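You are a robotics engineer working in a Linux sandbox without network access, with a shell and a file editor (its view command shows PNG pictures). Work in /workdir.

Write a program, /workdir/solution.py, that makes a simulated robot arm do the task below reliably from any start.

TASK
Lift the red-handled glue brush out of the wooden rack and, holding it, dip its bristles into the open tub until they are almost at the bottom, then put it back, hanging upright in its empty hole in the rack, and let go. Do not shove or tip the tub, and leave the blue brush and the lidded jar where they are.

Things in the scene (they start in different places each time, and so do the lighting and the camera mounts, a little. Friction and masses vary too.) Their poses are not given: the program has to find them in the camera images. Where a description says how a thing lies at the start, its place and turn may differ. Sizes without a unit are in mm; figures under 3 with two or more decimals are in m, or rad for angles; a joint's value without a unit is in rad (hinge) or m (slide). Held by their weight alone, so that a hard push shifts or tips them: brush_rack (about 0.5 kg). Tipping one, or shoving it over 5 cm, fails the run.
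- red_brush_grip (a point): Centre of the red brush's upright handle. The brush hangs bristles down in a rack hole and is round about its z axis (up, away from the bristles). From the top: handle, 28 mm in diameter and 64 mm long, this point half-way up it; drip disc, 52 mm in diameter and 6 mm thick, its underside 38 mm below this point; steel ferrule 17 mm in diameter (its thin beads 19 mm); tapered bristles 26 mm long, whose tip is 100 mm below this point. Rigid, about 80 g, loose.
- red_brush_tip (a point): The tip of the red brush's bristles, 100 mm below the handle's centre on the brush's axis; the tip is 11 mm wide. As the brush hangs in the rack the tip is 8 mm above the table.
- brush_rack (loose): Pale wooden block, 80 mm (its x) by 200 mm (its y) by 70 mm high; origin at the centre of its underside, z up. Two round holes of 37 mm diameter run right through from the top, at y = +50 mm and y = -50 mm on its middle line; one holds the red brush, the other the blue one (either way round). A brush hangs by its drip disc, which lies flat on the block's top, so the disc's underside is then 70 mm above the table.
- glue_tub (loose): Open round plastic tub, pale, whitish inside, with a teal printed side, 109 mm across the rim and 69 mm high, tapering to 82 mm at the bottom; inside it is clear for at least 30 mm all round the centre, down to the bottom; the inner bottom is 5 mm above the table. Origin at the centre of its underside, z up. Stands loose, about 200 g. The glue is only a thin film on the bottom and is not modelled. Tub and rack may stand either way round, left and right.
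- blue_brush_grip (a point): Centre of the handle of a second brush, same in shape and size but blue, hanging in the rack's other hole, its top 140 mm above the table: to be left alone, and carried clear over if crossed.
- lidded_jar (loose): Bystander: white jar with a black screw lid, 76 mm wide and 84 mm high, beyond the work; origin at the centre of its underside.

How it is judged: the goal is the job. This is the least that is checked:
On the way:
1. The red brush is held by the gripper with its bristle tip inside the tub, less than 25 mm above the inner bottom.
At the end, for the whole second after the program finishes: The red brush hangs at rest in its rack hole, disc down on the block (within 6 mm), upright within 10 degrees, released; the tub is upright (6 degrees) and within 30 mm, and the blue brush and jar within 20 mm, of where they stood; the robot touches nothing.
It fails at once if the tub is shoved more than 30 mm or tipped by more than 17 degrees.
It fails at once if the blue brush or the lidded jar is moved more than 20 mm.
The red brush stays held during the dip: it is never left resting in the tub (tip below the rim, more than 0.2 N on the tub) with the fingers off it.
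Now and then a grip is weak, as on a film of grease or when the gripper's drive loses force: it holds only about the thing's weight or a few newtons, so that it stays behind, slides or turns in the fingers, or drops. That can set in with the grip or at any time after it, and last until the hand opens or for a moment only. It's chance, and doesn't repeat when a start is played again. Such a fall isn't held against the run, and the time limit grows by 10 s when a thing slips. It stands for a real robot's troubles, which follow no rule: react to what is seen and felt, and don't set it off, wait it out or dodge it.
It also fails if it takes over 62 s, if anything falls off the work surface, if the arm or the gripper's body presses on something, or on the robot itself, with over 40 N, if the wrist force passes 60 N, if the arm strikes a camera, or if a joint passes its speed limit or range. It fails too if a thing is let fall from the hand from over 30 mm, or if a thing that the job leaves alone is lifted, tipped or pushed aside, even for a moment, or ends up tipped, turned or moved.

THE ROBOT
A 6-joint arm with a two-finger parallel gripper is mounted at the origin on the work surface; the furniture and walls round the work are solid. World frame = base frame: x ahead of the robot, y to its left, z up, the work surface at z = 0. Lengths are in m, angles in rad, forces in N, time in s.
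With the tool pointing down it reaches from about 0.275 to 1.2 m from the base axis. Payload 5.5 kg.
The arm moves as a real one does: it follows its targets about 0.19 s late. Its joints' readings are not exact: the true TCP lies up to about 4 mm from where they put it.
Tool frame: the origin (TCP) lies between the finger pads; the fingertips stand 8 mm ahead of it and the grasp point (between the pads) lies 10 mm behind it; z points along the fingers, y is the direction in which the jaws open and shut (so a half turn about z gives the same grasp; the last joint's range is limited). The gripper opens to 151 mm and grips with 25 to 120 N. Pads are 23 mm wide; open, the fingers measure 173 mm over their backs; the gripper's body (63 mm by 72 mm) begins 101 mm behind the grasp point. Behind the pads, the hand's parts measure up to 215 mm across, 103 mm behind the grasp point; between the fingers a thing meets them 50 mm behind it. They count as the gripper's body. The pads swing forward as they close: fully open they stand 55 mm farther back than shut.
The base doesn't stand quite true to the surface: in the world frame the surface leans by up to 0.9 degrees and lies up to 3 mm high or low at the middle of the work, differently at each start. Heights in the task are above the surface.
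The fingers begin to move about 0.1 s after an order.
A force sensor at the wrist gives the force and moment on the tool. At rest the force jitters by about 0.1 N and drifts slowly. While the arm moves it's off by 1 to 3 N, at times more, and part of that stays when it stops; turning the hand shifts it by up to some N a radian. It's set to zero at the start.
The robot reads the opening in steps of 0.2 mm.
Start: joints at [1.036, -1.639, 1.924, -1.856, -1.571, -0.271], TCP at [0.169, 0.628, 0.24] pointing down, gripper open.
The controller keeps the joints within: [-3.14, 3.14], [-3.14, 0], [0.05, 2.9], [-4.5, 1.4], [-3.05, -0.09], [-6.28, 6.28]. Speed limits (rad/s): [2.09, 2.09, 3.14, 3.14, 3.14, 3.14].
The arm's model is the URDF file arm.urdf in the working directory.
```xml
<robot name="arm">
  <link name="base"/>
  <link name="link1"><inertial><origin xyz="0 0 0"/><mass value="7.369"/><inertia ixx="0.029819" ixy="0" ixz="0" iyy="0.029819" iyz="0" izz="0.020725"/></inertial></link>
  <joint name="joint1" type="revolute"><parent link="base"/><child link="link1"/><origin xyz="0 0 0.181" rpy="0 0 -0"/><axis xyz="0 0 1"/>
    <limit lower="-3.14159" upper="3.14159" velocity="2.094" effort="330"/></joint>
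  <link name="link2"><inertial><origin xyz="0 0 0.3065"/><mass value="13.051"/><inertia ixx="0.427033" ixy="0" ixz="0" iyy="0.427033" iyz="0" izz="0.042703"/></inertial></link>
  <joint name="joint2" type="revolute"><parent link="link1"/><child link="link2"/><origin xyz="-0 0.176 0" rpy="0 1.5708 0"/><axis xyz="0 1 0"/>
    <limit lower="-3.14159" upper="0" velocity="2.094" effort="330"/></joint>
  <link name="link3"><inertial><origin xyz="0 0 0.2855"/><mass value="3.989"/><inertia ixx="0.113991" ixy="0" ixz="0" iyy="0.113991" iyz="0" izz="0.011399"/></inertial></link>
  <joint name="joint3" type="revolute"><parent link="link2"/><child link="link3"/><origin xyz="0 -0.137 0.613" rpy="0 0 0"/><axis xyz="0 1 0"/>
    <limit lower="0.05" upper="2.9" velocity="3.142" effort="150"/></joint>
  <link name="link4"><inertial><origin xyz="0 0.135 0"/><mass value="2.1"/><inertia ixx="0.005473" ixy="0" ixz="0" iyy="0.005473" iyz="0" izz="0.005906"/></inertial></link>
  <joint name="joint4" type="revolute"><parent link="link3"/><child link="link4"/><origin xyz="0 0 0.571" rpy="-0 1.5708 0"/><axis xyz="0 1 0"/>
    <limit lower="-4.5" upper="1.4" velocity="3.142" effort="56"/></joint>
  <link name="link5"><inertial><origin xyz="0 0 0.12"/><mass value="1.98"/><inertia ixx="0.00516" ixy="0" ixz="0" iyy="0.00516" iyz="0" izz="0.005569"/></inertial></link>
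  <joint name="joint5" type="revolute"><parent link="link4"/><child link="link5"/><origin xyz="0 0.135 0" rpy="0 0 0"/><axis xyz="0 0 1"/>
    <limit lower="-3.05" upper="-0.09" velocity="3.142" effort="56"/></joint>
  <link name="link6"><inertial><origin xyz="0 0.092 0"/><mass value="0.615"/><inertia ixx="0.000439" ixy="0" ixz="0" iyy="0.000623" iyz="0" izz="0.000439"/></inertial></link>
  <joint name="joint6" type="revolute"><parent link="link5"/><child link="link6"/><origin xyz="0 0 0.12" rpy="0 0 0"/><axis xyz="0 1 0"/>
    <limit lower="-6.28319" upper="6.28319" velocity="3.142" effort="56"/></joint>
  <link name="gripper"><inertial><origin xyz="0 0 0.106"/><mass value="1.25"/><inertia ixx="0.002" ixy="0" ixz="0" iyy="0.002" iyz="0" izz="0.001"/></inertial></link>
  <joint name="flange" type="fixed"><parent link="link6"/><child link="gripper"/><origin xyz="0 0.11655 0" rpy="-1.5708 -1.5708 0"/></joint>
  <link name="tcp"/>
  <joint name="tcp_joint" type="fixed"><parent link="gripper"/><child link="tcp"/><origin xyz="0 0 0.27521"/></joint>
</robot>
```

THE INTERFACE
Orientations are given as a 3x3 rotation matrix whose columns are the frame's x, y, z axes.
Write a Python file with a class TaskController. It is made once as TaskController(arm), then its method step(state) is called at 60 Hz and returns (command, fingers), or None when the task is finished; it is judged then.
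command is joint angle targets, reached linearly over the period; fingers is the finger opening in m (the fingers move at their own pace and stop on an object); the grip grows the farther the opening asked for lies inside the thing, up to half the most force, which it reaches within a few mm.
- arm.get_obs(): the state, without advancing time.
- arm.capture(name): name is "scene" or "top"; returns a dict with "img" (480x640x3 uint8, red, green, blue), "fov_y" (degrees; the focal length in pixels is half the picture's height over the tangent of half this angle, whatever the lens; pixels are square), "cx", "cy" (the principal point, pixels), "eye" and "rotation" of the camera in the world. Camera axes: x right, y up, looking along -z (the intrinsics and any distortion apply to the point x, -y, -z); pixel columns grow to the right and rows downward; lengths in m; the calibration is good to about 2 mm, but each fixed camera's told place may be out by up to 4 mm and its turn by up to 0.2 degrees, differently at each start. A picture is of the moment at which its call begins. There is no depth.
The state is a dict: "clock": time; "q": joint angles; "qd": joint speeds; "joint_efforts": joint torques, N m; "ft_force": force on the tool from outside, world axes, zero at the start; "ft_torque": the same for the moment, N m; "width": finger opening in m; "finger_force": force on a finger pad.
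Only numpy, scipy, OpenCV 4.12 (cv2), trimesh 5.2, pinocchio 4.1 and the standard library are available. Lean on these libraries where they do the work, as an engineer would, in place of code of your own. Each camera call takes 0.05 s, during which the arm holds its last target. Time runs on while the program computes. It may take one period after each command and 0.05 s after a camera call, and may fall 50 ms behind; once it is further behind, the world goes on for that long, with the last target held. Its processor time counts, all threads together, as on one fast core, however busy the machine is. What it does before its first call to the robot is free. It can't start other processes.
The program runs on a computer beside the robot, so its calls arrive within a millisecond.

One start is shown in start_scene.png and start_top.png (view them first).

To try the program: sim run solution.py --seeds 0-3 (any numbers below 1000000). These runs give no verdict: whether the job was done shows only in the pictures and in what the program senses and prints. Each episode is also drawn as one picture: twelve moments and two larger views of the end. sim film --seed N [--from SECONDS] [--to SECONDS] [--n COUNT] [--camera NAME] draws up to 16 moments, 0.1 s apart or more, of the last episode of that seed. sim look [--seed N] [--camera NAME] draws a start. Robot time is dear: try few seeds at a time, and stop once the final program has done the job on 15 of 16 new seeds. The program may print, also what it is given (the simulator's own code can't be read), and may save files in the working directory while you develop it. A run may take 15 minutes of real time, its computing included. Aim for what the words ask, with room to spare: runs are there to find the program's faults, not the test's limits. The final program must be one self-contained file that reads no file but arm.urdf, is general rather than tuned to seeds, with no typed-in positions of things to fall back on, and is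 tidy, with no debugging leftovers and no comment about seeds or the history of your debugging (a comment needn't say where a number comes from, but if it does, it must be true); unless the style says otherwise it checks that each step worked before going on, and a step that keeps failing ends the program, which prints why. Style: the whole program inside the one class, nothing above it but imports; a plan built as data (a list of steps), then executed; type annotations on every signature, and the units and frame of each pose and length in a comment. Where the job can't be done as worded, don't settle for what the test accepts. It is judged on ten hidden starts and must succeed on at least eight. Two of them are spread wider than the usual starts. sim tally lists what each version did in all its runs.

View /workdir/start_scene.png

View /workdir/start_top.png

```bash
cd /workdir; ls -la; sim --help; sim run --help; sim look --help; sim film --help; cat arm.urdf | head -5; nproc; python3 --version
```

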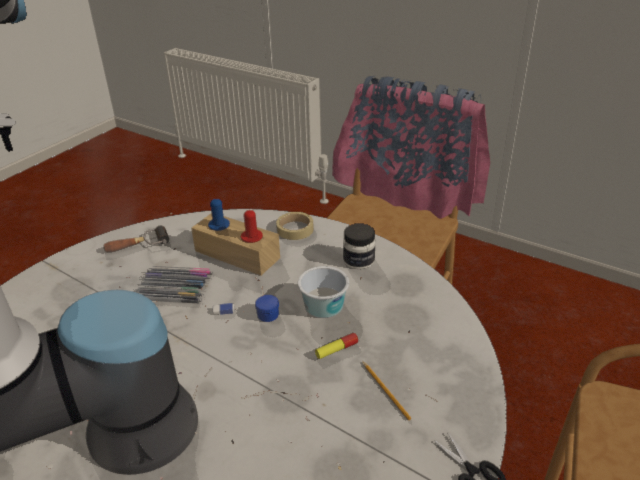

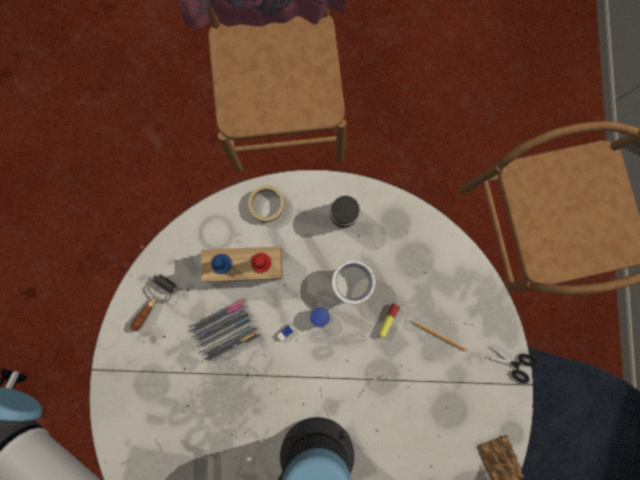

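```text
total 864
drwxr-xr-x  3 agent agent   4096 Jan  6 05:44 .
drwxr-xr-x 23 root  root    4096 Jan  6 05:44 ..
-rw-r--r--  1 agent agent   2863 Jan  1  1970 arm.urdf
drwxr-xr-x  2 agent agent   4096 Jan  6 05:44 pics
-rw-r--r--  1 agent agent 398056 Jan  1  1970 start_scene.png
-rw-r--r--  1 agent agent 466423 Jan  1  1970 start_top.png
usage: sim [-h] {run,look,film,tally} ...

positional arguments:
  {run,look,film,tally}

options:
  -h, --help            show this help message and exit
usage: sim run [-h] [--seeds SEEDS] [--film] program

positional arguments:
  program

options:
  -h, --help     show this help message and exit
  --seeds SEEDS
  --film
usage: sim look [-h] [--seed SEED] [--camera CAMERA]

options:
  -h, --help       show this help message and exit
  --seed SEED
  --camera CAMERA
usage: sim film [-h] [--seed SEED] [--from START] [--to STOP] [--n N]
                [--camera CAMERA]

options:
  -h, --help       show this help message and exit
  --seed SEED
  --from START
  --to STOP
  --n N
  --camera CAMERA
<robot name="arm">
  <link name="base"/>
  <link name="link1"><inertial><origin xyz="0 0 0"/><mass value="7.369"/><inertia ixx="0.029819" ixy="0" ixz="0" iyy="0.029819" iyz="0" izz="0.020725"/></inertial></link>
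  <joint name="joint1" type="revolute"><parent link="base"/><child link="link1"/><origin xyz="0 0 0.181" rpy="0 0 -0"/><axis xyz="0 0 1"/>
    <limit lower="-3.14159" upper="3.14159" velocity="2.094" effort="330"/></joint>
4
Python 3.13.15
```

```bash
cd /workdir; mkdir -p dev; cat > dev/grab.py <<'E'
import numpy as np, pickle, time, os
class TaskController:
    def __init__(self, arm):
        self.arm=arm
    def step(self, s):
        d={n:[self.arm.capture(n) for _ in range(3)] for n in ("scene","top")}
        d['state']=s
        name=f"dev/cap_{time.time():.3f}.pkl"
        pickle.dump(d,open(name,'wb'))
        print(name, s)
        for n in ("scene","top"):
            print({k:v for k,v in d[n][0].items() if k!='img'})
        return None
E
time sim run dev/grab.py --seeds 0-1; ls dev pics; sim look --seed 2; sim tally
```

```text
seed 0: ran (1.6 s)
  peaks (forces smoothed over 0.04 s; joint_speed as a share of its limit): {'wrist_N': 0.06, 'joint_speed': 0.0}
  printed:
    dev/cap_1799214308.095.pkl {'clock': 0.0, 'q': array([ 1.03597115, -1.63871588,  1.92425525, -1.85628901, -1.57079974,
           -0.2710752 ]), 'qd': array([ 1.34826660e-03, -1.00511022e-03, -2.55566146e-03, -8.26970791e-04,
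           -2.73175201e-03,  6.82638597e-05]), 'joint_efforts': array([ 7.41845890e-02, -4.08723831e+01, -4.71352384e+01, -4.55584732e+00,
           -2.11239481e-02,  1.55999524e-02]), 'ft_force': array([0., 0., 0.]), 'ft_torque': array([-5.39419678e-05, -7.58980720e-04,  4.59115331e-04]), 'finger_force': 0.0, 'width': 0.15076599999999998}
    {'fov_y': 42.54580515853262, 'cx': 324.6518190348613, 'cy': 237.6651887823259, 'eye': array([-0.40551139, -0.68588069,  0.87762509]), 'rotation': array([[ 0.54789684,  0.48565078, -0.68114049],
           [-0.83587578,  0.2852385 , -0.468989  ],
           [-0.03347738,  0.82630643,  0.56222499]])}
    {'fov_y': 48.96583855213377, 'cx': 325.03739174182664, 'cy': 234.15787132610956, 'eye': array([ 0.43241564, -0.00745157,  1.39973195]), 'rotation': array([[ 0.00408159,  0.99419054, -0.10755697],
           [-0.99997171,  0.00337819, -0.00672112],
           [-0.00631873,  0.10758136,  0.9941762 ]])}
seed 1: ran (1.6 s)
  peaks (forces smoothed over 0.04 s; joint_speed as a share of its limit): {'wrist_N': 0.04, 'joint_speed': 0.0}
  printed:
    dev/cap_1799214308.095.pkl {'clock': 0.0, 'q': array([ 1.03600608, -1.63868375,  1.92420644, -1.85632404, -1.57078979,
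           -0.27098257]), 'qd': array([-0.00044656,  0.00053919, -0.00264483,  0.00032332,  0.00297244,
            0.00256733]), 'joint_efforts': array([-6.31996817e-01, -3.97460356e+01, -4.73320339e+01, -4.59365879e+00,
            3.78254774e-03,  3.61497660e-02]), 'ft_force': array([0., 0., 0.]), 'ft_torque': array([0.00879702, 0.00586434, 0.00331481]), 'finger_force': 0.0, 'width': 0.15076599999999998}
    {'fov_y': 42.54580515853262, 'cx': 324.6518190348613, 'cy': 237.6651887823259, 'eye': array([-0.37936587, -0.65999939,  0.89704782]), 'rotation': array([[ 0.55851447,  0.47785056, -0.67802686],
           [-0.82943819,  0.31217636, -0.46322587],
           [-0.00968878,  0.82109973,  0.57070252]])}
    {'fov_y': 48.96583855213377, 'cx': 325.03739174182664, 'cy': 234.15787132610956, 'eye': array([ 0.45162497, -0.00606559,  1.39539372]), 'rotation': array([[-0.01924221,  0.99730918, -0.07073991],
           [-0.99978744, -0.01866954,  0.00874769],
           [ 0.00740347,  0.0708932 ,  0.99745644]])}
2 run
dev:
cap_1799214308.095.pkl
grab.py

pics:
picture: /workdir/pics/look_1.png
version 1, dev/grab.py: 2 runs, on seeds 0-1; peak wrist force 0 N, highest fall 0 mm, largest shift of a thing to be left alone 0 mm
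The program as it stands hasn't run.

real	0m9.638s
user	0m0.031s
sys	0m0.013s
```

```bash
cd /workdir; rm dev/cap_*; sed -i 's|name=f"dev/cap_{time.time():.3f}.pkl"|name="dev/cap_%.5f.pkl"%d["top"][0]["eye"][0]|; s|print(name, s)|print(name)|; /for n in ("scene","top"):$/d; /print({k:v/d' dev/grab.py; cat dev/grab.py; sim run dev/grab.py --seeds 0-11 | grep -E "seed|cap_"
```

View /workdir/pics/look_1.png

```text
import numpy as np, pickle, time, os
class TaskController:
    def __init__(self, arm):
        self.arm=arm
    def step(self, s):
        d={n:[self.arm.capture(n) for _ in range(3)] for n in ("scene","top")}
        d['state']=s
        name="dev/cap_%.5f.pkl"%d["top"][0]["eye"][0]
        pickle.dump(d,open(name,'wb'))
        print(name)
        return None
seed 0: ran (1.6 s)
    dev/cap_0.43242.pkl
seed 1: ran (1.6 s)
    dev/cap_0.45162.pkl
seed 2: ran (1.6 s)
    dev/cap_0.41507.pkl
seed 3: ran (1.6 s)
    dev/cap_0.41325.pkl
seed 4: ran (1.6 s)
    dev/cap_0.44836.pkl
seed 5: ran (1.6 s)
    dev/cap_0.41027.pkl
seed 6: ran (1.6 s)
    dev/cap_0.43375.pkl
seed 7: ran (1.6 s)
    dev/cap_0.42635.pkl
seed 8: ran (1.6 s)
    dev/cap_0.41615.pkl
seed 9: ran (1.6 s)
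    dev/cap_0.42050.pkl
seed 10: ran (1.6 s)
    dev/cap_0.43687.pkl
seed 11: ran (1.6 s)
    dev/cap_0.40377.pkl
```

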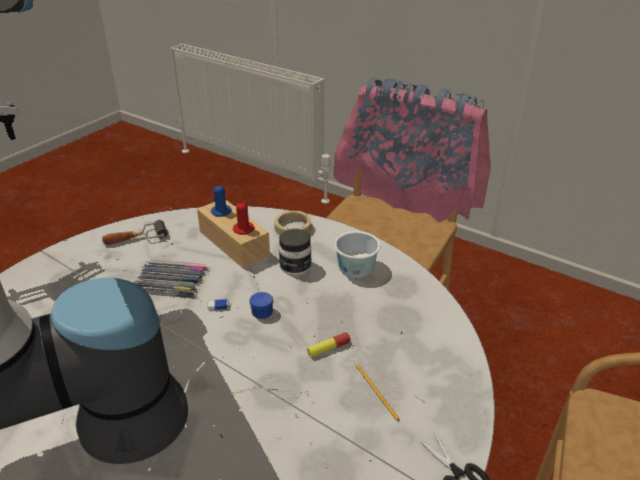

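```bash
cd /workdir/dev; i=0; for e in 0.43242 0.45162 0.41507 0.41325 0.44836 0.41027 0.43375 0.42635 0.41615 0.42050 0.43687 0.40377; do mv cap_$e.pkl s$i.pkl; i=$((i+1)); done
cat > mont.py <<'E'
import pickle,numpy as np,cv2
for cam,(x0,y0,x1,y1) in dict(top=(160,160,480,370),scene=(150,170,470,380)).items():
  for part in (0,1):
    T=[]
    for i in range(part*6,part*6+6):
        d=pickle.load(open(f's{i}.pkl','rb'))
        im=d[cam][0]['img'][y0:y1,x0:x1,::-1]
        im=cv2.resize(im,None,fx=2,fy=2,interpolation=cv2.INTER_CUBIC); cv2.putText(im,str(i),(5,25),0,1,(0,255,0),2)
        T.append(im)
    cv2.imwrite(f'm_{cam}{part}.png',np.vstack([np.hstack(T[k:k+2]) for k in (0,2,4)]))
d=pickle.load(open('s0.pkl','rb'))
for c in('top','scene'):
    a=np.array([x['img'] for x in d[c]],float); print(a.std(0,ddof=1).mean(), [x['eye'] for x in d[c]])
E
python3 mont.py
```

View /workdir/dev/m_top0.png

View /workdir/dev/m_top1.png

View /workdir/dev/m_scene0.png

View /workdir/dev/m_scene1.png

```text
1.807206676964914 [array([ 0.43241564, -0.00745157,  1.39973195]), array([ 0.43241564, -0.00745157,  1.39973195]), array([ 0.43241564, -0.00745157,  1.39973195])]
0.7688372589490847 [array([-0.40551139, -0.68588069,  0.87762509]), array([-0.40551139, -0.68588069,  0.87762509]), array([-0.40551139, -0.68588069,  0.87762509])]
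```

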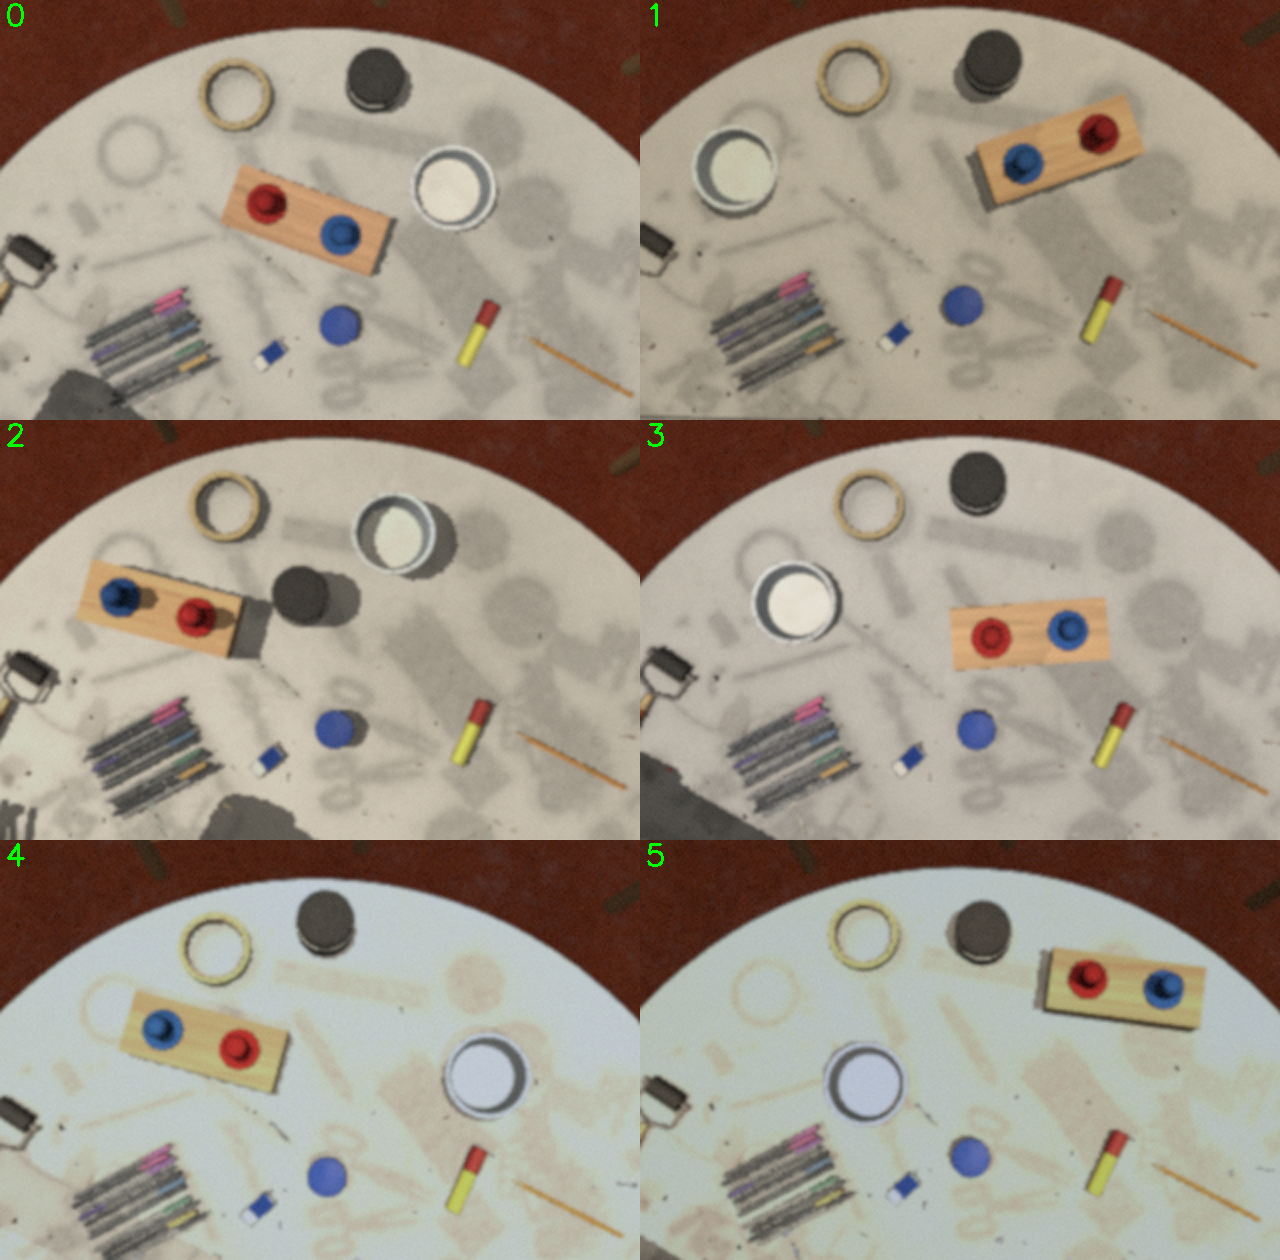

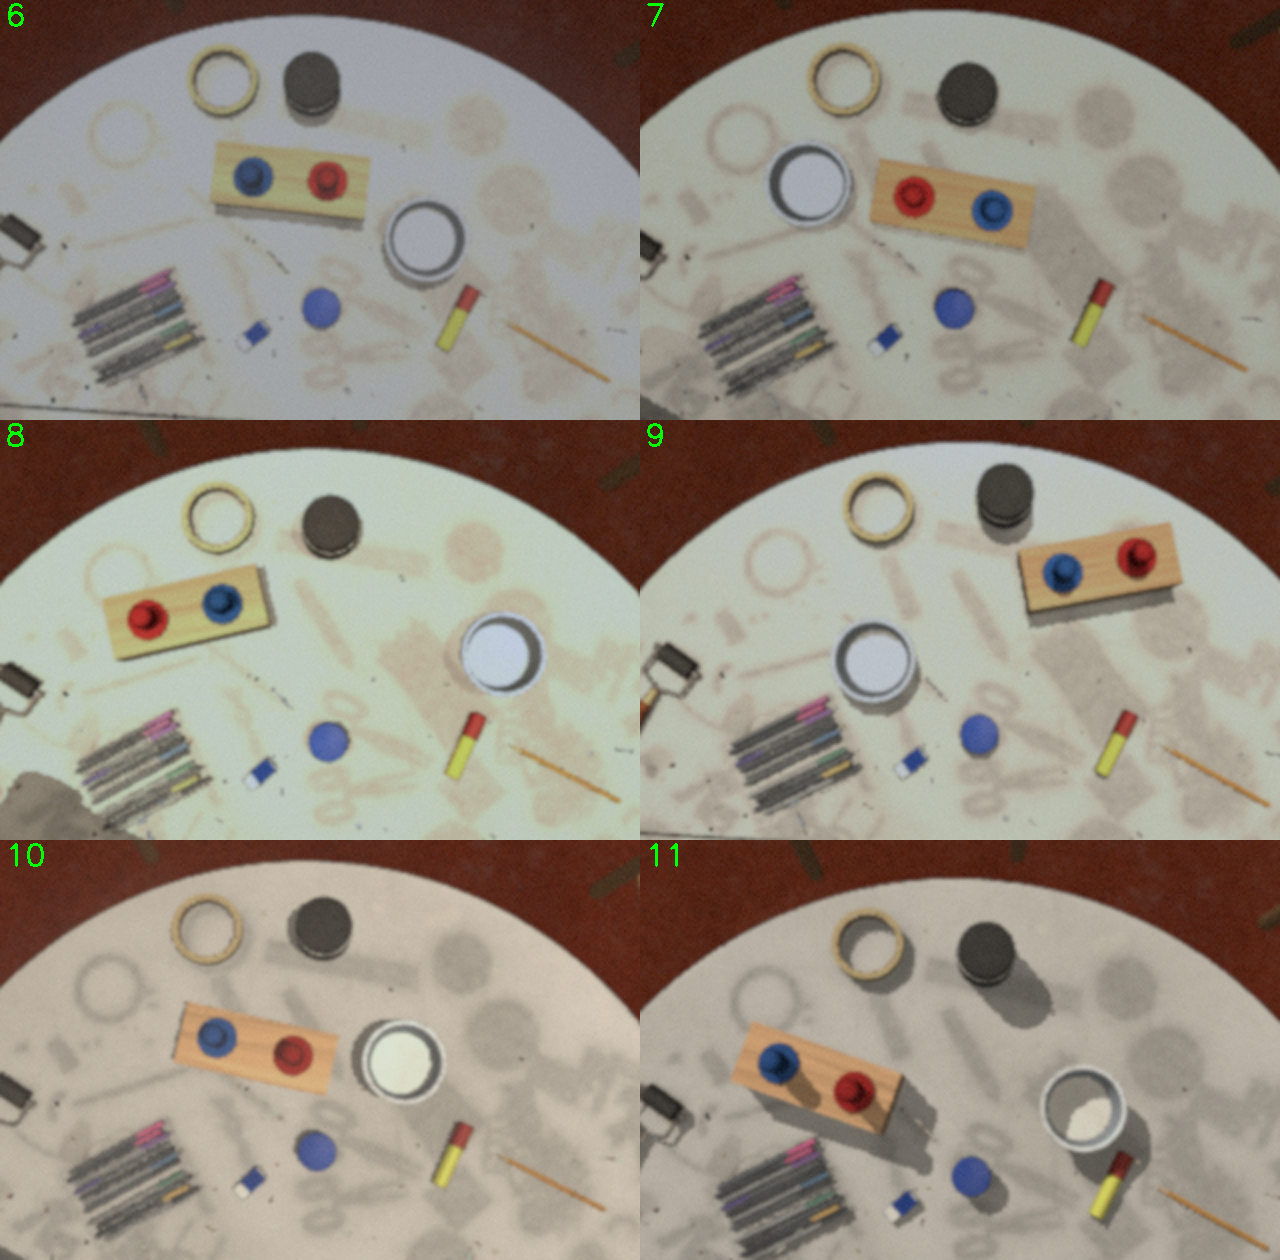

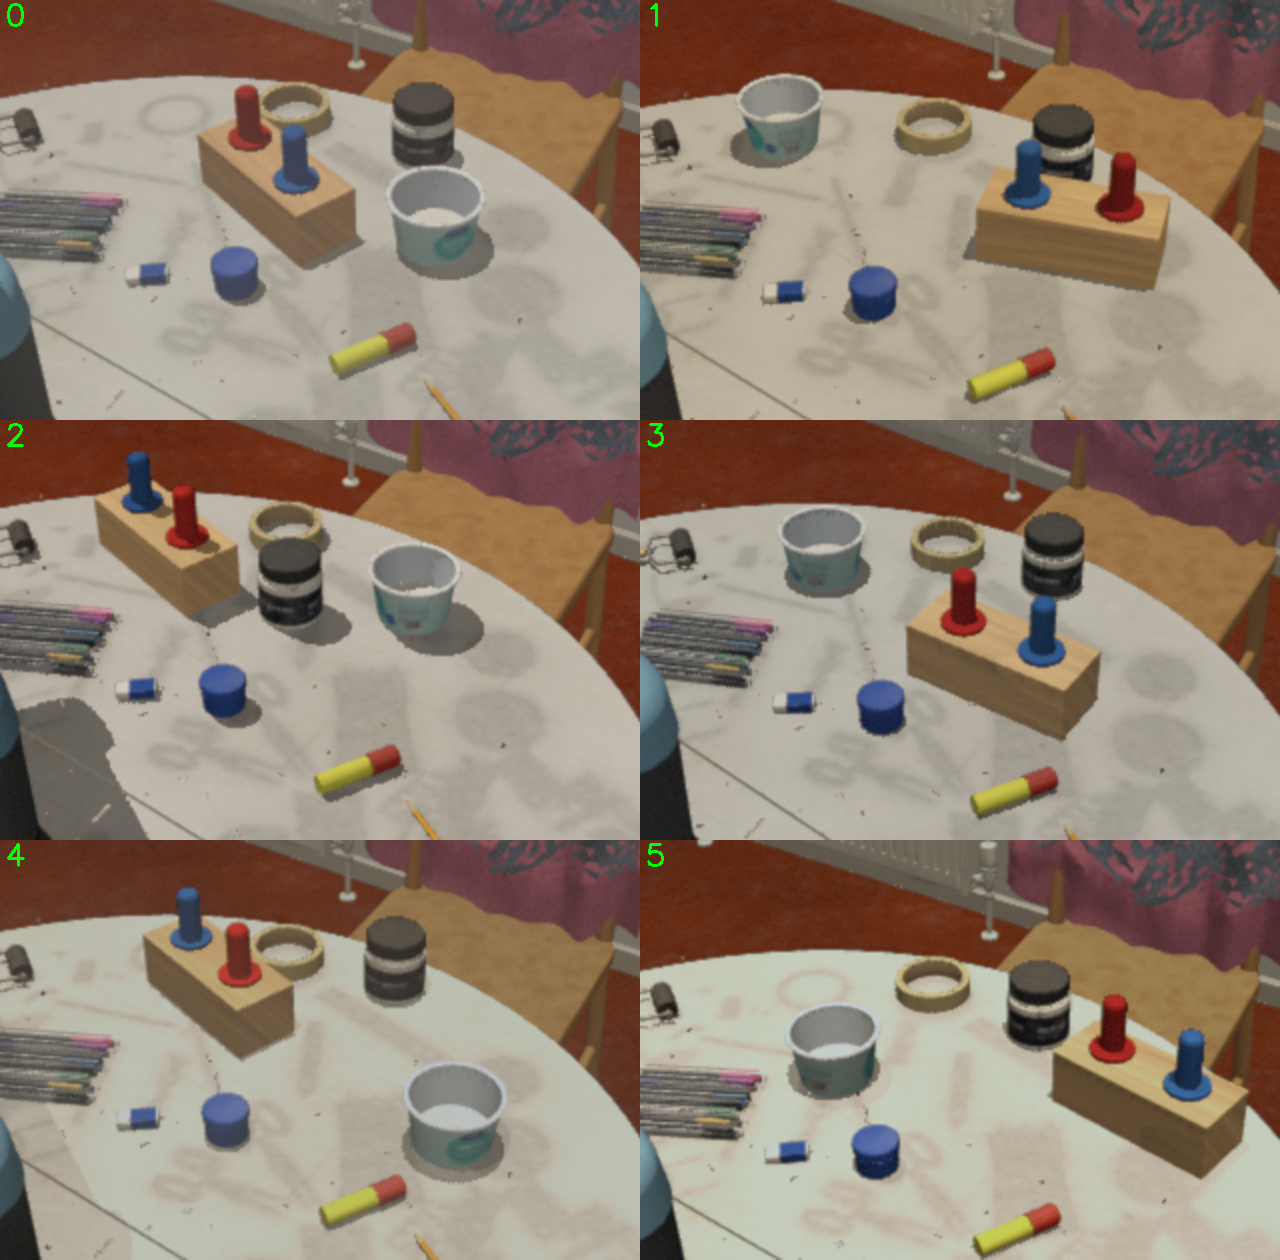

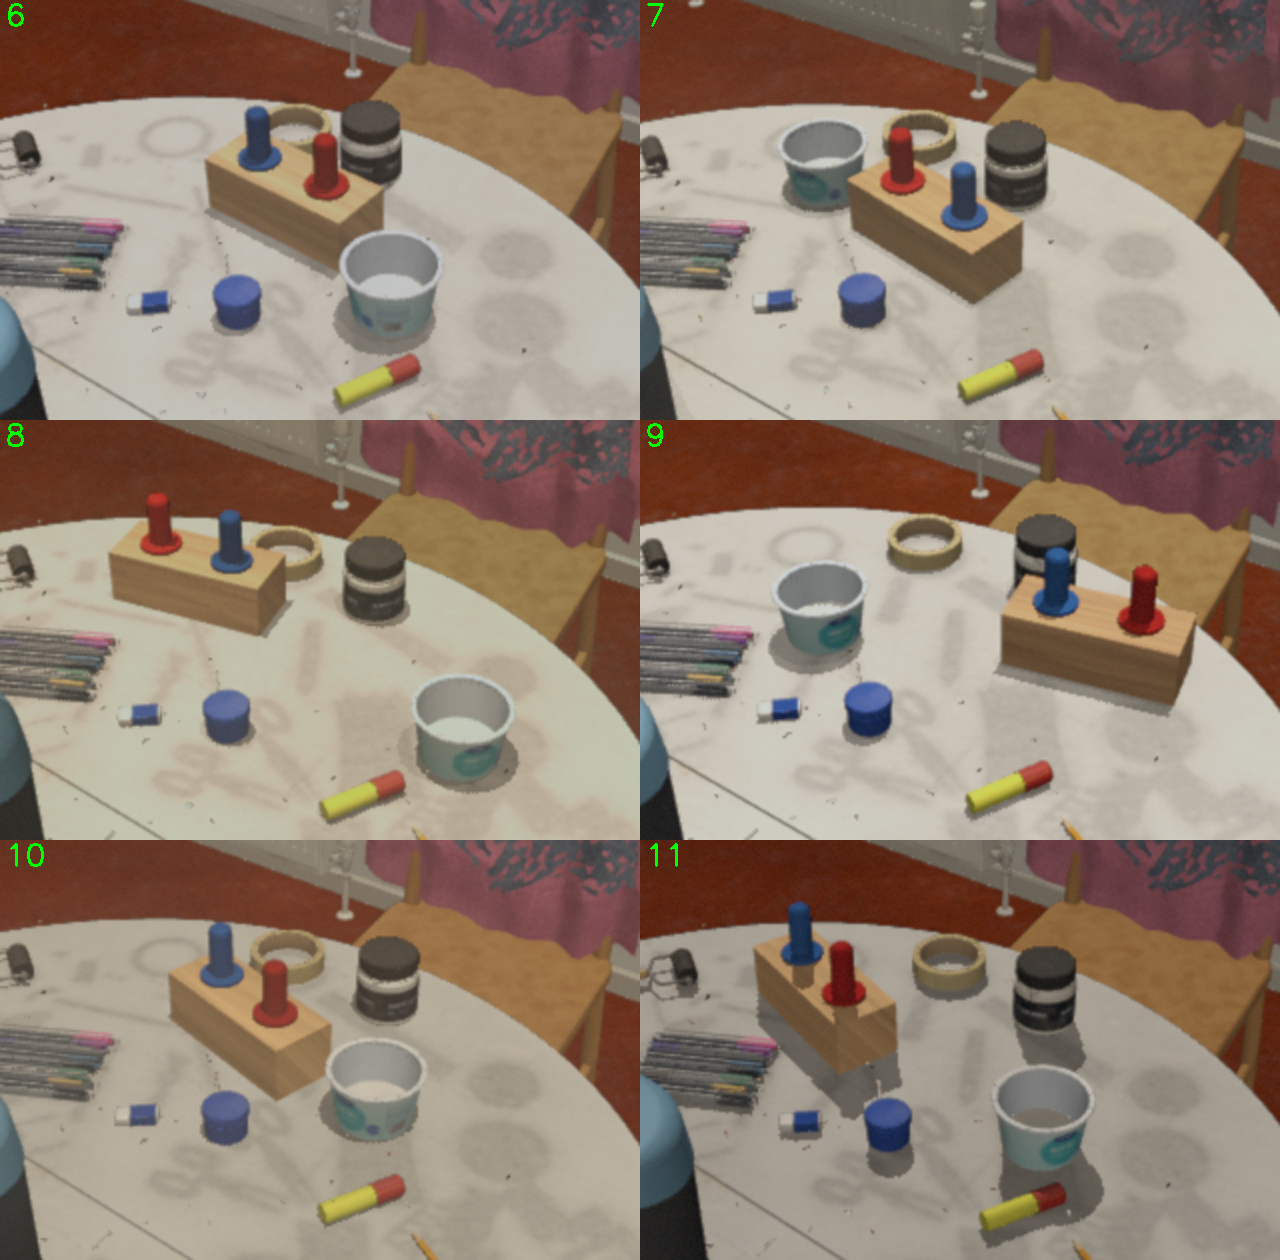

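```bash
cd /workdir/dev; cat > col.py <<'E'
import pickle,numpy as np,cv2
T=[]
for i in (1,2,4,6,8,9):
    d=pickle.load(open(f's{i}.pkl','rb'))
    row=[]
    for cam,(x0,y0,x1,y1) in dict(top=(160,160,480,370),scene=(150,120,470,330)).items():
        im=np.mean([c['img'] for c in d[cam]],0).astype(np.float32)
        hsv=cv2.cvtColor(im/255,cv2.COLOR_RGB2HSV)
        w=np.median(im[(hsv[...,1]<.25)&(hsv[...,2]>.45)],0); print(i,cam,w)
        im=im/w
        r,g,b=im.transpose(2,0,1)
        red=(r-g-1.5*np.abs(g-b))/(r+.05)
        blue=(b-r)/(b+.05)
        for m in (red,blue): row.append(cv2.applyColorMap((np.clip(m[y0:y1,x0:x1],0,1)*255).astype(np.uint8),cv2.COLORMAP_JET))
    T.append(np.hstack(row))
cv2.imwrite('m.png',np.vstack(T))
d=pickle.load(open(f's8.pkl','rb'))
np.set_printoptions(linewidth=250)
im=d['scene'][0]['img']
for c in range(3): print(im[203:236:2,220:240,c])
E
python3 col.py
```

View /workdir/dev/m.png

```text
1 top [169.66667 160.      141.     ]
1 scene [128.       120.666664 104.333336]
2 top [185.33333 177.      160.66667]
2 scene [123.333336 117.333336 105.666664]
4 top [187.66667 193.      182.     ]
4 scene [178.      170.33333 156.     ]
6 top [158.66667 160.33333 155.66667]
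6 scene [128.66667  122.333336 113.      ]
8 top [186.66667 195.66667 176.66667]
8 scene [129.66667  119.666664 103.333336]
9 top [181.33333 180.66667 165.     ]
9 scene [192.33333 185.33333 174.33333]
[[101 101 101 101 101 102 104 102 103 100 100  99 100 104 104 105 102  99  98 100]
 [102  99 101 101 101 103 102 101 104 106 105 103 103 102 102 102 100  98  97  98]
 [104 102 103 103 118 158 168 170 173 173 170 166 139 112 102 102 101 100 100  99]
 [100 101 104 120 165 180 183 186 186 184 182 178 168 140 111 101  99  97  97  99]
 [ 99 101 104 135 149 158 167 173 172 169 160 153 141 120  84  93  99 101  98 101]
 [102 100  98  93 107 116 122 127 125 124 119 112 107  97  87  94  97  99 100 103]
 [100  98  97  80  99 106 107 107 109 108 107 106 104  97  90 100 101 100 100 100]
 [103 105  99  95 100 104 109 110 110 109 109 105 103  97  93 101 103 101 102  99]
 [180 180 179 161 120 107 107 109 109 108 109 105 103  99  98 134 173 181 181 181]
 [192 192 193 183 131 108 108 109 110 108 109 107 104 101  99 139 184 192 193 193]
 [193 191 193 188 141 109 107 108 111 110 109 106 105 100  96 126 183 191 192 193]
 [192 192 192 188 149 114 107 108 111 107 108 107 103 101  94 117 177 187 190 192]
 [192 191 183 169 141 113 106 107 109 107 107 106 104 100  94 103 165 178 179 184]
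 [189 184 170 164 149 117 105 106 108 108 108 106 104 101  95  97 116 121 129 172]
 [183 184 183 180 176 143 120 110 107 107 107 108 106 102 105 113 119 127 166 177]
 [150 169 181 183 183 182 178 174 171 172 169 143 164 170 171 171 170 168 159 135]
 [182 156 138 144 158 172 175 178 178 178 178 177 173 155 156 144 127 125 131 173]]
[[ 60  57  56  55  54  54  55  53  56  51  52  52  52  56  55  54  54  53  54  54]
 [ 58  54  55  56  53  53  53  51  51  52  51  54  56  56  58  56  53  53  51  55]
 [ 56  53  55  55  54  54  54  54  53  54  52  54  49  53  54  55  54  54  54  52]
 [ 57  56  56  48  51  54  55  56  58  56  56  54  52  46  55  55  53  52  51  52]
 [ 53  55  52  49  49  50  52  53  53  53  51  49  47  44  39  52  55  56  51  54]
 [ 56  53  52  41  42  43  43  44  43  44  44  42  42  40  39  51  54  55  57  59]
 [ 55  53  51  41  42  44  43  41  42  42  42  42  44  40  37  53  53  54  52  53]
 [ 60  61  56  51  46  42  43  44  42  42  43  40  43  42  44  59  62  59  62  61]
 [169 172 171 147  85  47  44  42  42  43  44  42  42  44  53 116 169 178 179 179]
 [159 159 161 152  91  51  44  44  42  40  43  44  42  43  55 121 182 191 192 192]
 [162 161 162 154  96  50  43  42  46  44  44  42  44  43  48  97 173 184 188 191]
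 [164 163 163 156 102  55  45  42  49  43  45  46  43  45  41  62 123 136 152 158]
 [157 153 130  89  58  48  43  43  44  45  43  44  44  43  41  44  54  61  75 107]
 [130  86  60  56  53  47  42  45  45  45  46  45  45  45  45  44  47  47  48  60]
 [103  67  59  59  57  50  49  45  45  46  46  46  46  41  49  46  48  48  55  58]
 [ 96  63  59  61  60  61  59  59  55  57  57  52  55  54  58  58  56  57  54  57]
 [154 115  75  57  55  58  59  59  59  59  60  57  57  53  53  54  53  73  94 144]]
[[ 39  38  35  34  33  31  36  31  35  29  30  30  30  36  34  33  34  34  32  35]
 [ 39  36  34  35  32  33  31  31  32  33  33  33  35  34  38  36  33  35  33  34]
 [ 36  31  33  34  34  39  41  44  44  44  42  44  37  36  35  35  34  35  36  32]
 [ 35  36  37  36  39  44  44  46  47  46  44  45  42  34  38  35  33  33  32  32]
 [ 33  34  32  36  40  39  42  45  42  42  41  39  38  35  29  37  36  38  33  34]
 [ 34  31  34  30  33  36  36  36  34  37  33  33  32  32  32  35  36  36  38  40]
 [ 35  32  34  30  33  36  36  31  33  33  31  35  35  32  27  37  35  34  33  33]
 [ 39  42  34  33  36  33  35  34  33  32  34  33  32  34  33  42  44  41  46  44]
 [144 149 149 126  71  39  35  30  33  33  36  34  35  35  44  99 149 157 158 158]
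 [111 112 114 108  62  39  36  35  34  31  36  36  34  36  44 105 161 170 172 171]
 [112 110 112 106  64  36  35  32  38  34  35  34  37  34  38  79 146 157 165 169]
 [112 113 112 107  70  41  36  32  39  34  35  37  35  36  32  44  84  94 106 112]
 [108 105  89  63  44  38  34  34  37  36  34  35  35  34  32  36  44  49  54  74]
 [ 89  62  47  46  43  39  33  34  37  35  37  34  34  36  36  35  37  38  38  47]
 [ 69  53  48  47  46  41  38  36  34  35  34  38  38  34  40  35  38  37  44  47]
 [ 65  49  49  48  48  49  47  47  44  46  46  41  45  43  47  47  44  46  45  44]
 [104  77  54  44  45  47  48  49  49  47  50  46  46  43  43  44  41  53  64  98]]
```

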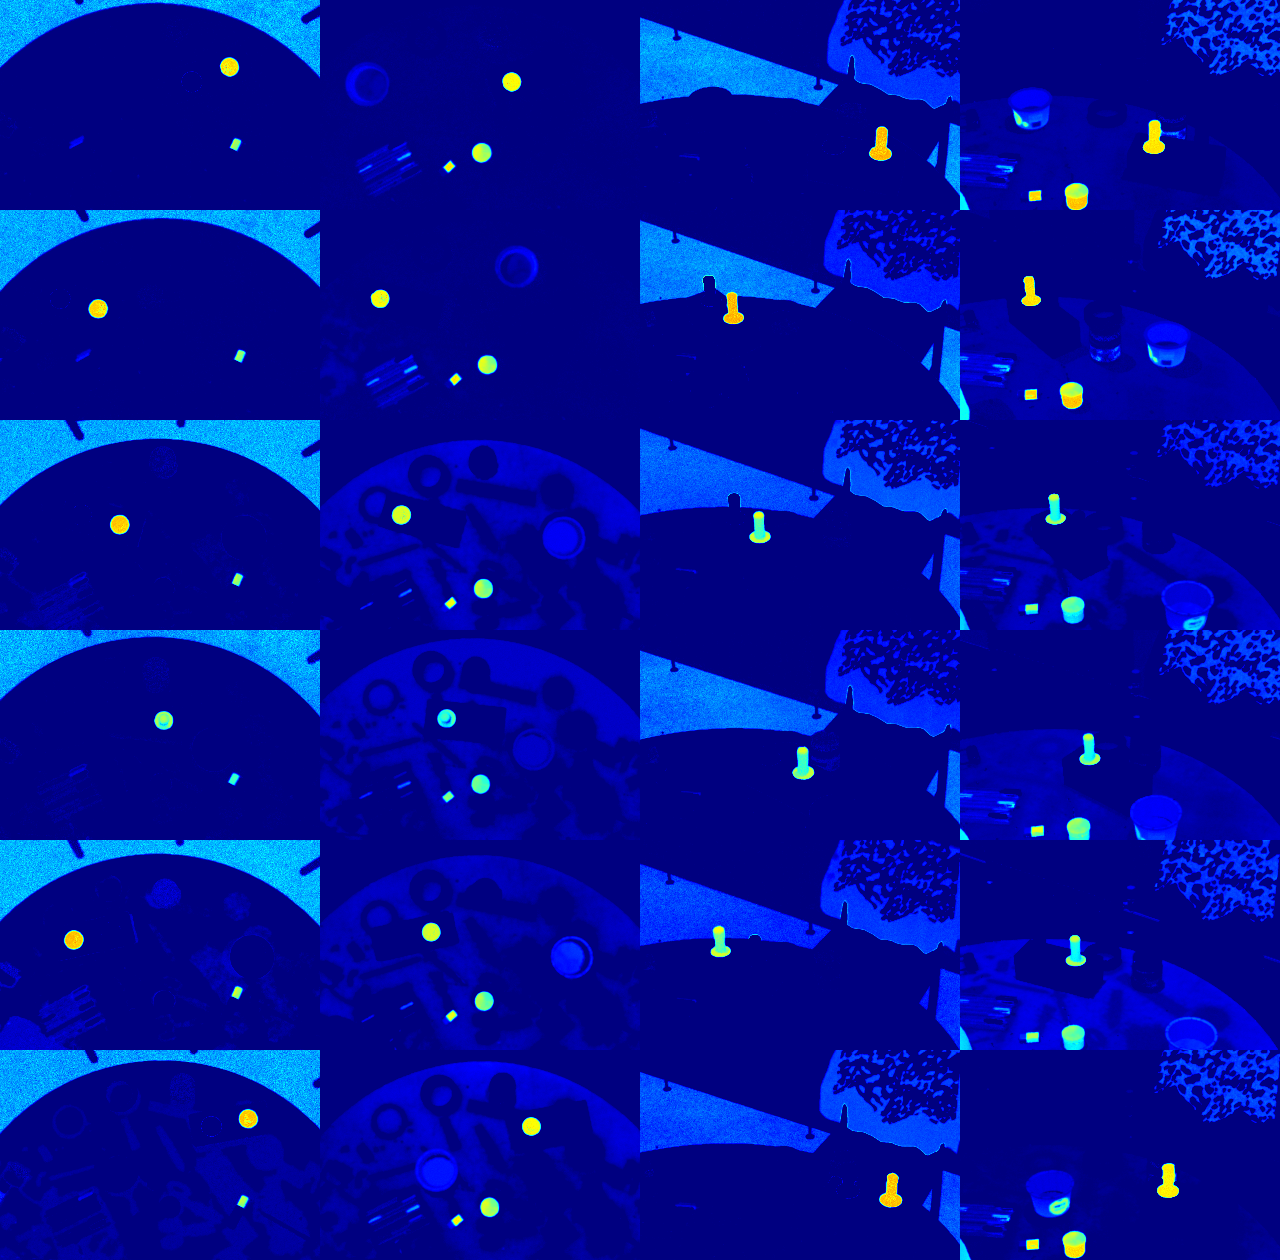

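```bash
cd /workdir/dev; cat > p1.py <<'E'
import pickle,numpy as np,cv2,time
from scipy.optimize import least_squares
from scipy.special import expit
np.set_printoptions(precision=4,suppress=True,linewidth=200)
class V:
    def __init__(s,caps):
        c=caps[0]; s.eye=c['eye']; f=240/np.tan(np.radians(c['fov_y'])/2); s.f=f
        K=np.array([[f,0,c['cx']],[0,f,c['cy']],[0,0,1]]); s.M=K@np.diag([1,-1,-1])@c['rotation'].T
        s.im=np.mean([c['img'] for c in caps],0).astype(np.float32)
        p=s.plan(s.im,0)[50:200,100:300].reshape(-1,3); s.w=np.median(p,0); s.im/=s.w
    def proj(s,P):
        h=(P-s.eye)@s.M.T; return h[...,:2]/h[...,2:]
    def at(s,px,z):
        d=np.linalg.solve(s.M,[*px,1]); return s.eye+d*(z-s.eye[2])/d[2]
    def plan(s,im,z):
        H=s.M@np.array([[0,.002,.2-s.eye[0]],[.002,0,-.5-s.eye[1]],[0,0,z-s.eye[2]]])
        return cv2.warpPerspective(im,H,(500,350),flags=cv2.INTER_LINEAR|cv2.WARP_INVERSE_MAP)
def cyl_sd(v,pix,p,a,lo,hi,r):
    u=np.cross(a,p-v.eye);u/=np.linalg.norm(u);w=np.cross(a,u)
    t=np.linspace(0,2*np.pi,24,endpoint=False)
    ring=r*(np.outer(np.cos(t),u)+np.outer(np.sin(t),w))
    q=v.proj(np.vstack([p+lo*a+ring,p+hi*a+ring]))
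    e=v.proj(p+.01*u)-v.proj(p); t0=np.arctan2(e[1],e[0])
    n=np.array([np.cos(t+t0),np.sin(t+t0)])
    return (pix@n-(q@n).max(0)).max(1)
if __name__=="__main__":
  T=[]
  for i in range(12):
    d=pickle.load(open(f's{i}.pkl','rb')); vs=[V(d['top']),V(d['scene'])]
    S=[];R=[]
    for v in vs:
        g=v.im.min(2)
        th=cv2.morphologyEx(g,cv2.MORPH_TOPHAT,np.ones((5,5),np.uint8))
        r=np.clip(v.plan(th,.069)/.2,0,1)
        yy,xx=np.mgrid[-35:36,-35:36]*2.; rr=np.hypot(xx,yy)
        k=np.exp(-.5*((rr-52)/1.5)**2);k/=k.sum(); k2=np.exp(-.5*((rr-44)/1.5)**2)+np.exp(-.5*((rr-60)/1.5)**2);k2/=k2.sum()
        S.append(cv2.filter2D(r,-1,(k-k2).astype(np.float32)));R.append(r)
    out=[]
    for s in S:
        j=np.unravel_index(s.argmax(),s.shape); s2=s.copy(); cv2.circle(s2,(int(j[1]),int(j[0])),15,0,-1)
        out+= [.2+.002*j[0],-.5+.002*j[1],s.max(),s2.max()]
    res=[]
    for v in vs:
        r,g,b=v.im.transpose(2,0,1); v.red=np.clip(((r-g-2.5*np.abs(g-b))/(r+.05)-.15)/.2,0,1)
    n,l,st,ce=cv2.connectedComponentsWithStats((vs[0].red>.5).astype(np.uint8))
    k=np.argsort(-st[1:,4])[:3]+1
    p0=vs[0].at(ce[k[0]],.076)+[0,0,.032]
    def fit(vv,free):
        roi=[]
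        for v in vv:
            c=v.proj(p0).astype(int); xx,yy=np.meshgrid(np.arange(c[0]-22,c[0]+23),np.arange(c[1]-25,c[1]+26)); roi.append((np.c_[xx.ravel(),yy.ravel()].astype(float),v.red[yy,xx].ravel()))
        def f(x):
            p=p0.copy();p[:len(x)]+=x; a=np.array([0,0,1.])
            return np.concatenate([expit(-2*np.minimum(cyl_sd(v,px,p,a,-.032,.032,.014),cyl_sd(v,px,p,a,-.038,-.032,.026)))-m for v,(px,m) in zip(vv,roi)])
        s=least_squares(f,np.zeros(free)+1e-4,x_scale=.002,max_nfev=20); return np.r_[s.x*1000,s.cost]
    t=time.time()
    print(i,np.array(out),st[k,4],p0,fit(vs[:1],2),fit(vs[1:],2),fit(vs,3),time.time()-t)
    if i<4:T.append(np.hstack(R))
  cv2.imwrite('m.png',np.vstack(T)*255)
E
python3 p1.py
```

```text
0 [ 0.528  -0.152   0.6521  0.1242  0.526  -0.154   0.513   0.1712] [283  81  44] [0.5059 0.0826 0.108 ] [ 0.3669 -0.0519 15.4906] [ 3.17    2.981  34.3468] [ 0.4398  0.4358  1.3436 51.4769] 0.20633149147033691
1 [0.53   0.28   0.357  0.1457 0.532  0.276  0.5944 0.1719] [271  81  63] [ 0.5615 -0.179   0.108 ] [ 0.2528 -0.2584 21.9203] [ 5.1927 -4.8898 43.3577] [ 3.457  -4.1043 -1.981  78.402 ] 0.2726113796234131
2 [ 0.604  -0.092   0.4283  0.2442  0.598  -0.09    0.5355  0.1724] [277  89  83] [0.5016 0.1622 0.108 ] [ 0.2913  0.4706 14.2855] [-2.0876  5.5296 28.1171] [-1.8062  3.5451 -0.1334 54.7591] 0.20766925811767578
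3 [0.516  0.218  0.3283 0.1229 0.514  0.22   0.4362 0.1662] [279  81  42] [ 0.4669 -0.0343  0.108 ] [ 0.1335 -0.0438 15.409 ] [-3.852   0.7848 37.6857] [-0.742   1.9383 -3.5467 55.1419] 0.23508810997009277
4 [ 0.468  -0.216   0.2     0.1692  0.474  -0.212   0.2462  0.1974] [287 125  88] [0.5106 0.0965 0.108 ] [ 0.1648  0.0984 15.0115] [ 3.8033  4.1688 36.6408] [ 0.0343  0.6342  2.4558 54.1746] 0.2673766613006592
5 [ 0.662  -0.5     0.1981  0.1186  0.448   0.124   0.2155  0.1834] [268 122 101] [ 0.5756 -0.1648  0.108 ] [ 0.3453 -0.2614 18.0486] [ 0.2725 -1.2646 49.3034] [ 1.3659 -0.5549 -2.8513 66.2093] 0.28436803817749023
6 [ 0.444  -0.146   0.3358  0.1121  0.45   -0.14    0.4767  0.2174] [609 267 234] [ 0.6879 -0.302   0.108 ] [ -2.8167   1.8391 225.8296] [  5.7607   2.5257 265.6134] [  1.4788   1.6095  -3.9358 493.0814] 0.2914421558380127
7 [0.514  0.172  0.1718 0.1298 0.512  0.172  0.3289 0.1834] [297  84  25] [0.4935 0.0373 0.108 ] [ 0.1183  0.1552 12.8394] [-1.8793  0.0033 36.6709] [ 0.0532  0.973  -2.3461 48.8728] 0.20049166679382324
8 [ 0.664  -0.5     0.1866  0.1742  0.2     0.498   0.2554  0.2195] [291 176 133] [0.5108 0.2138 0.108 ] [ 0.1863  0.3493 14.317 ] [ 6.5598  3.4699 25.8505] [ 0.9745 -0.9327  3.7562 44.1204] 0.22414350509643555
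9 [0.45   0.13   0.2993 0.1835 0.446  0.134  0.2732 0.1799] [276  77  46] [ 0.5835 -0.2069  0.108 ] [ 0.3984 -0.2625 16.6939] [-2.2081  2.6936 41.0987] [-0.7491  2.086  -1.1613 62.3692] 0.19240331649780273
10 [ 0.464  -0.124   0.5452  0.1969  0.47   -0.122   0.5478  0.1652] [257  84  67] [0.4758 0.0183 0.108 ] [ 0.1927  0.0831 20.1426] [ 9.3684  5.8151 41.7196] [ 1.0935 -0.0843  5.6775 67.5075] 0.24696803092956543
11 [ 0.432  -0.148   0.6216  0.1831  0.426  -0.152   0.6774  0.1591] [297  95  85] [0.4479 0.1352 0.108 ] [ 0.2751  0.2973 15.3857] [-5.2053 -4.1194 34.8968] [ 0.7879  1.2455 -6.7925 46.073 ] 0.28119945526123047
[ WARN:0@4.869] global loadsave.cpp:1063 imwrite_ Unsupported depth image for selected encoder is fallbacked to CV_8U.
```

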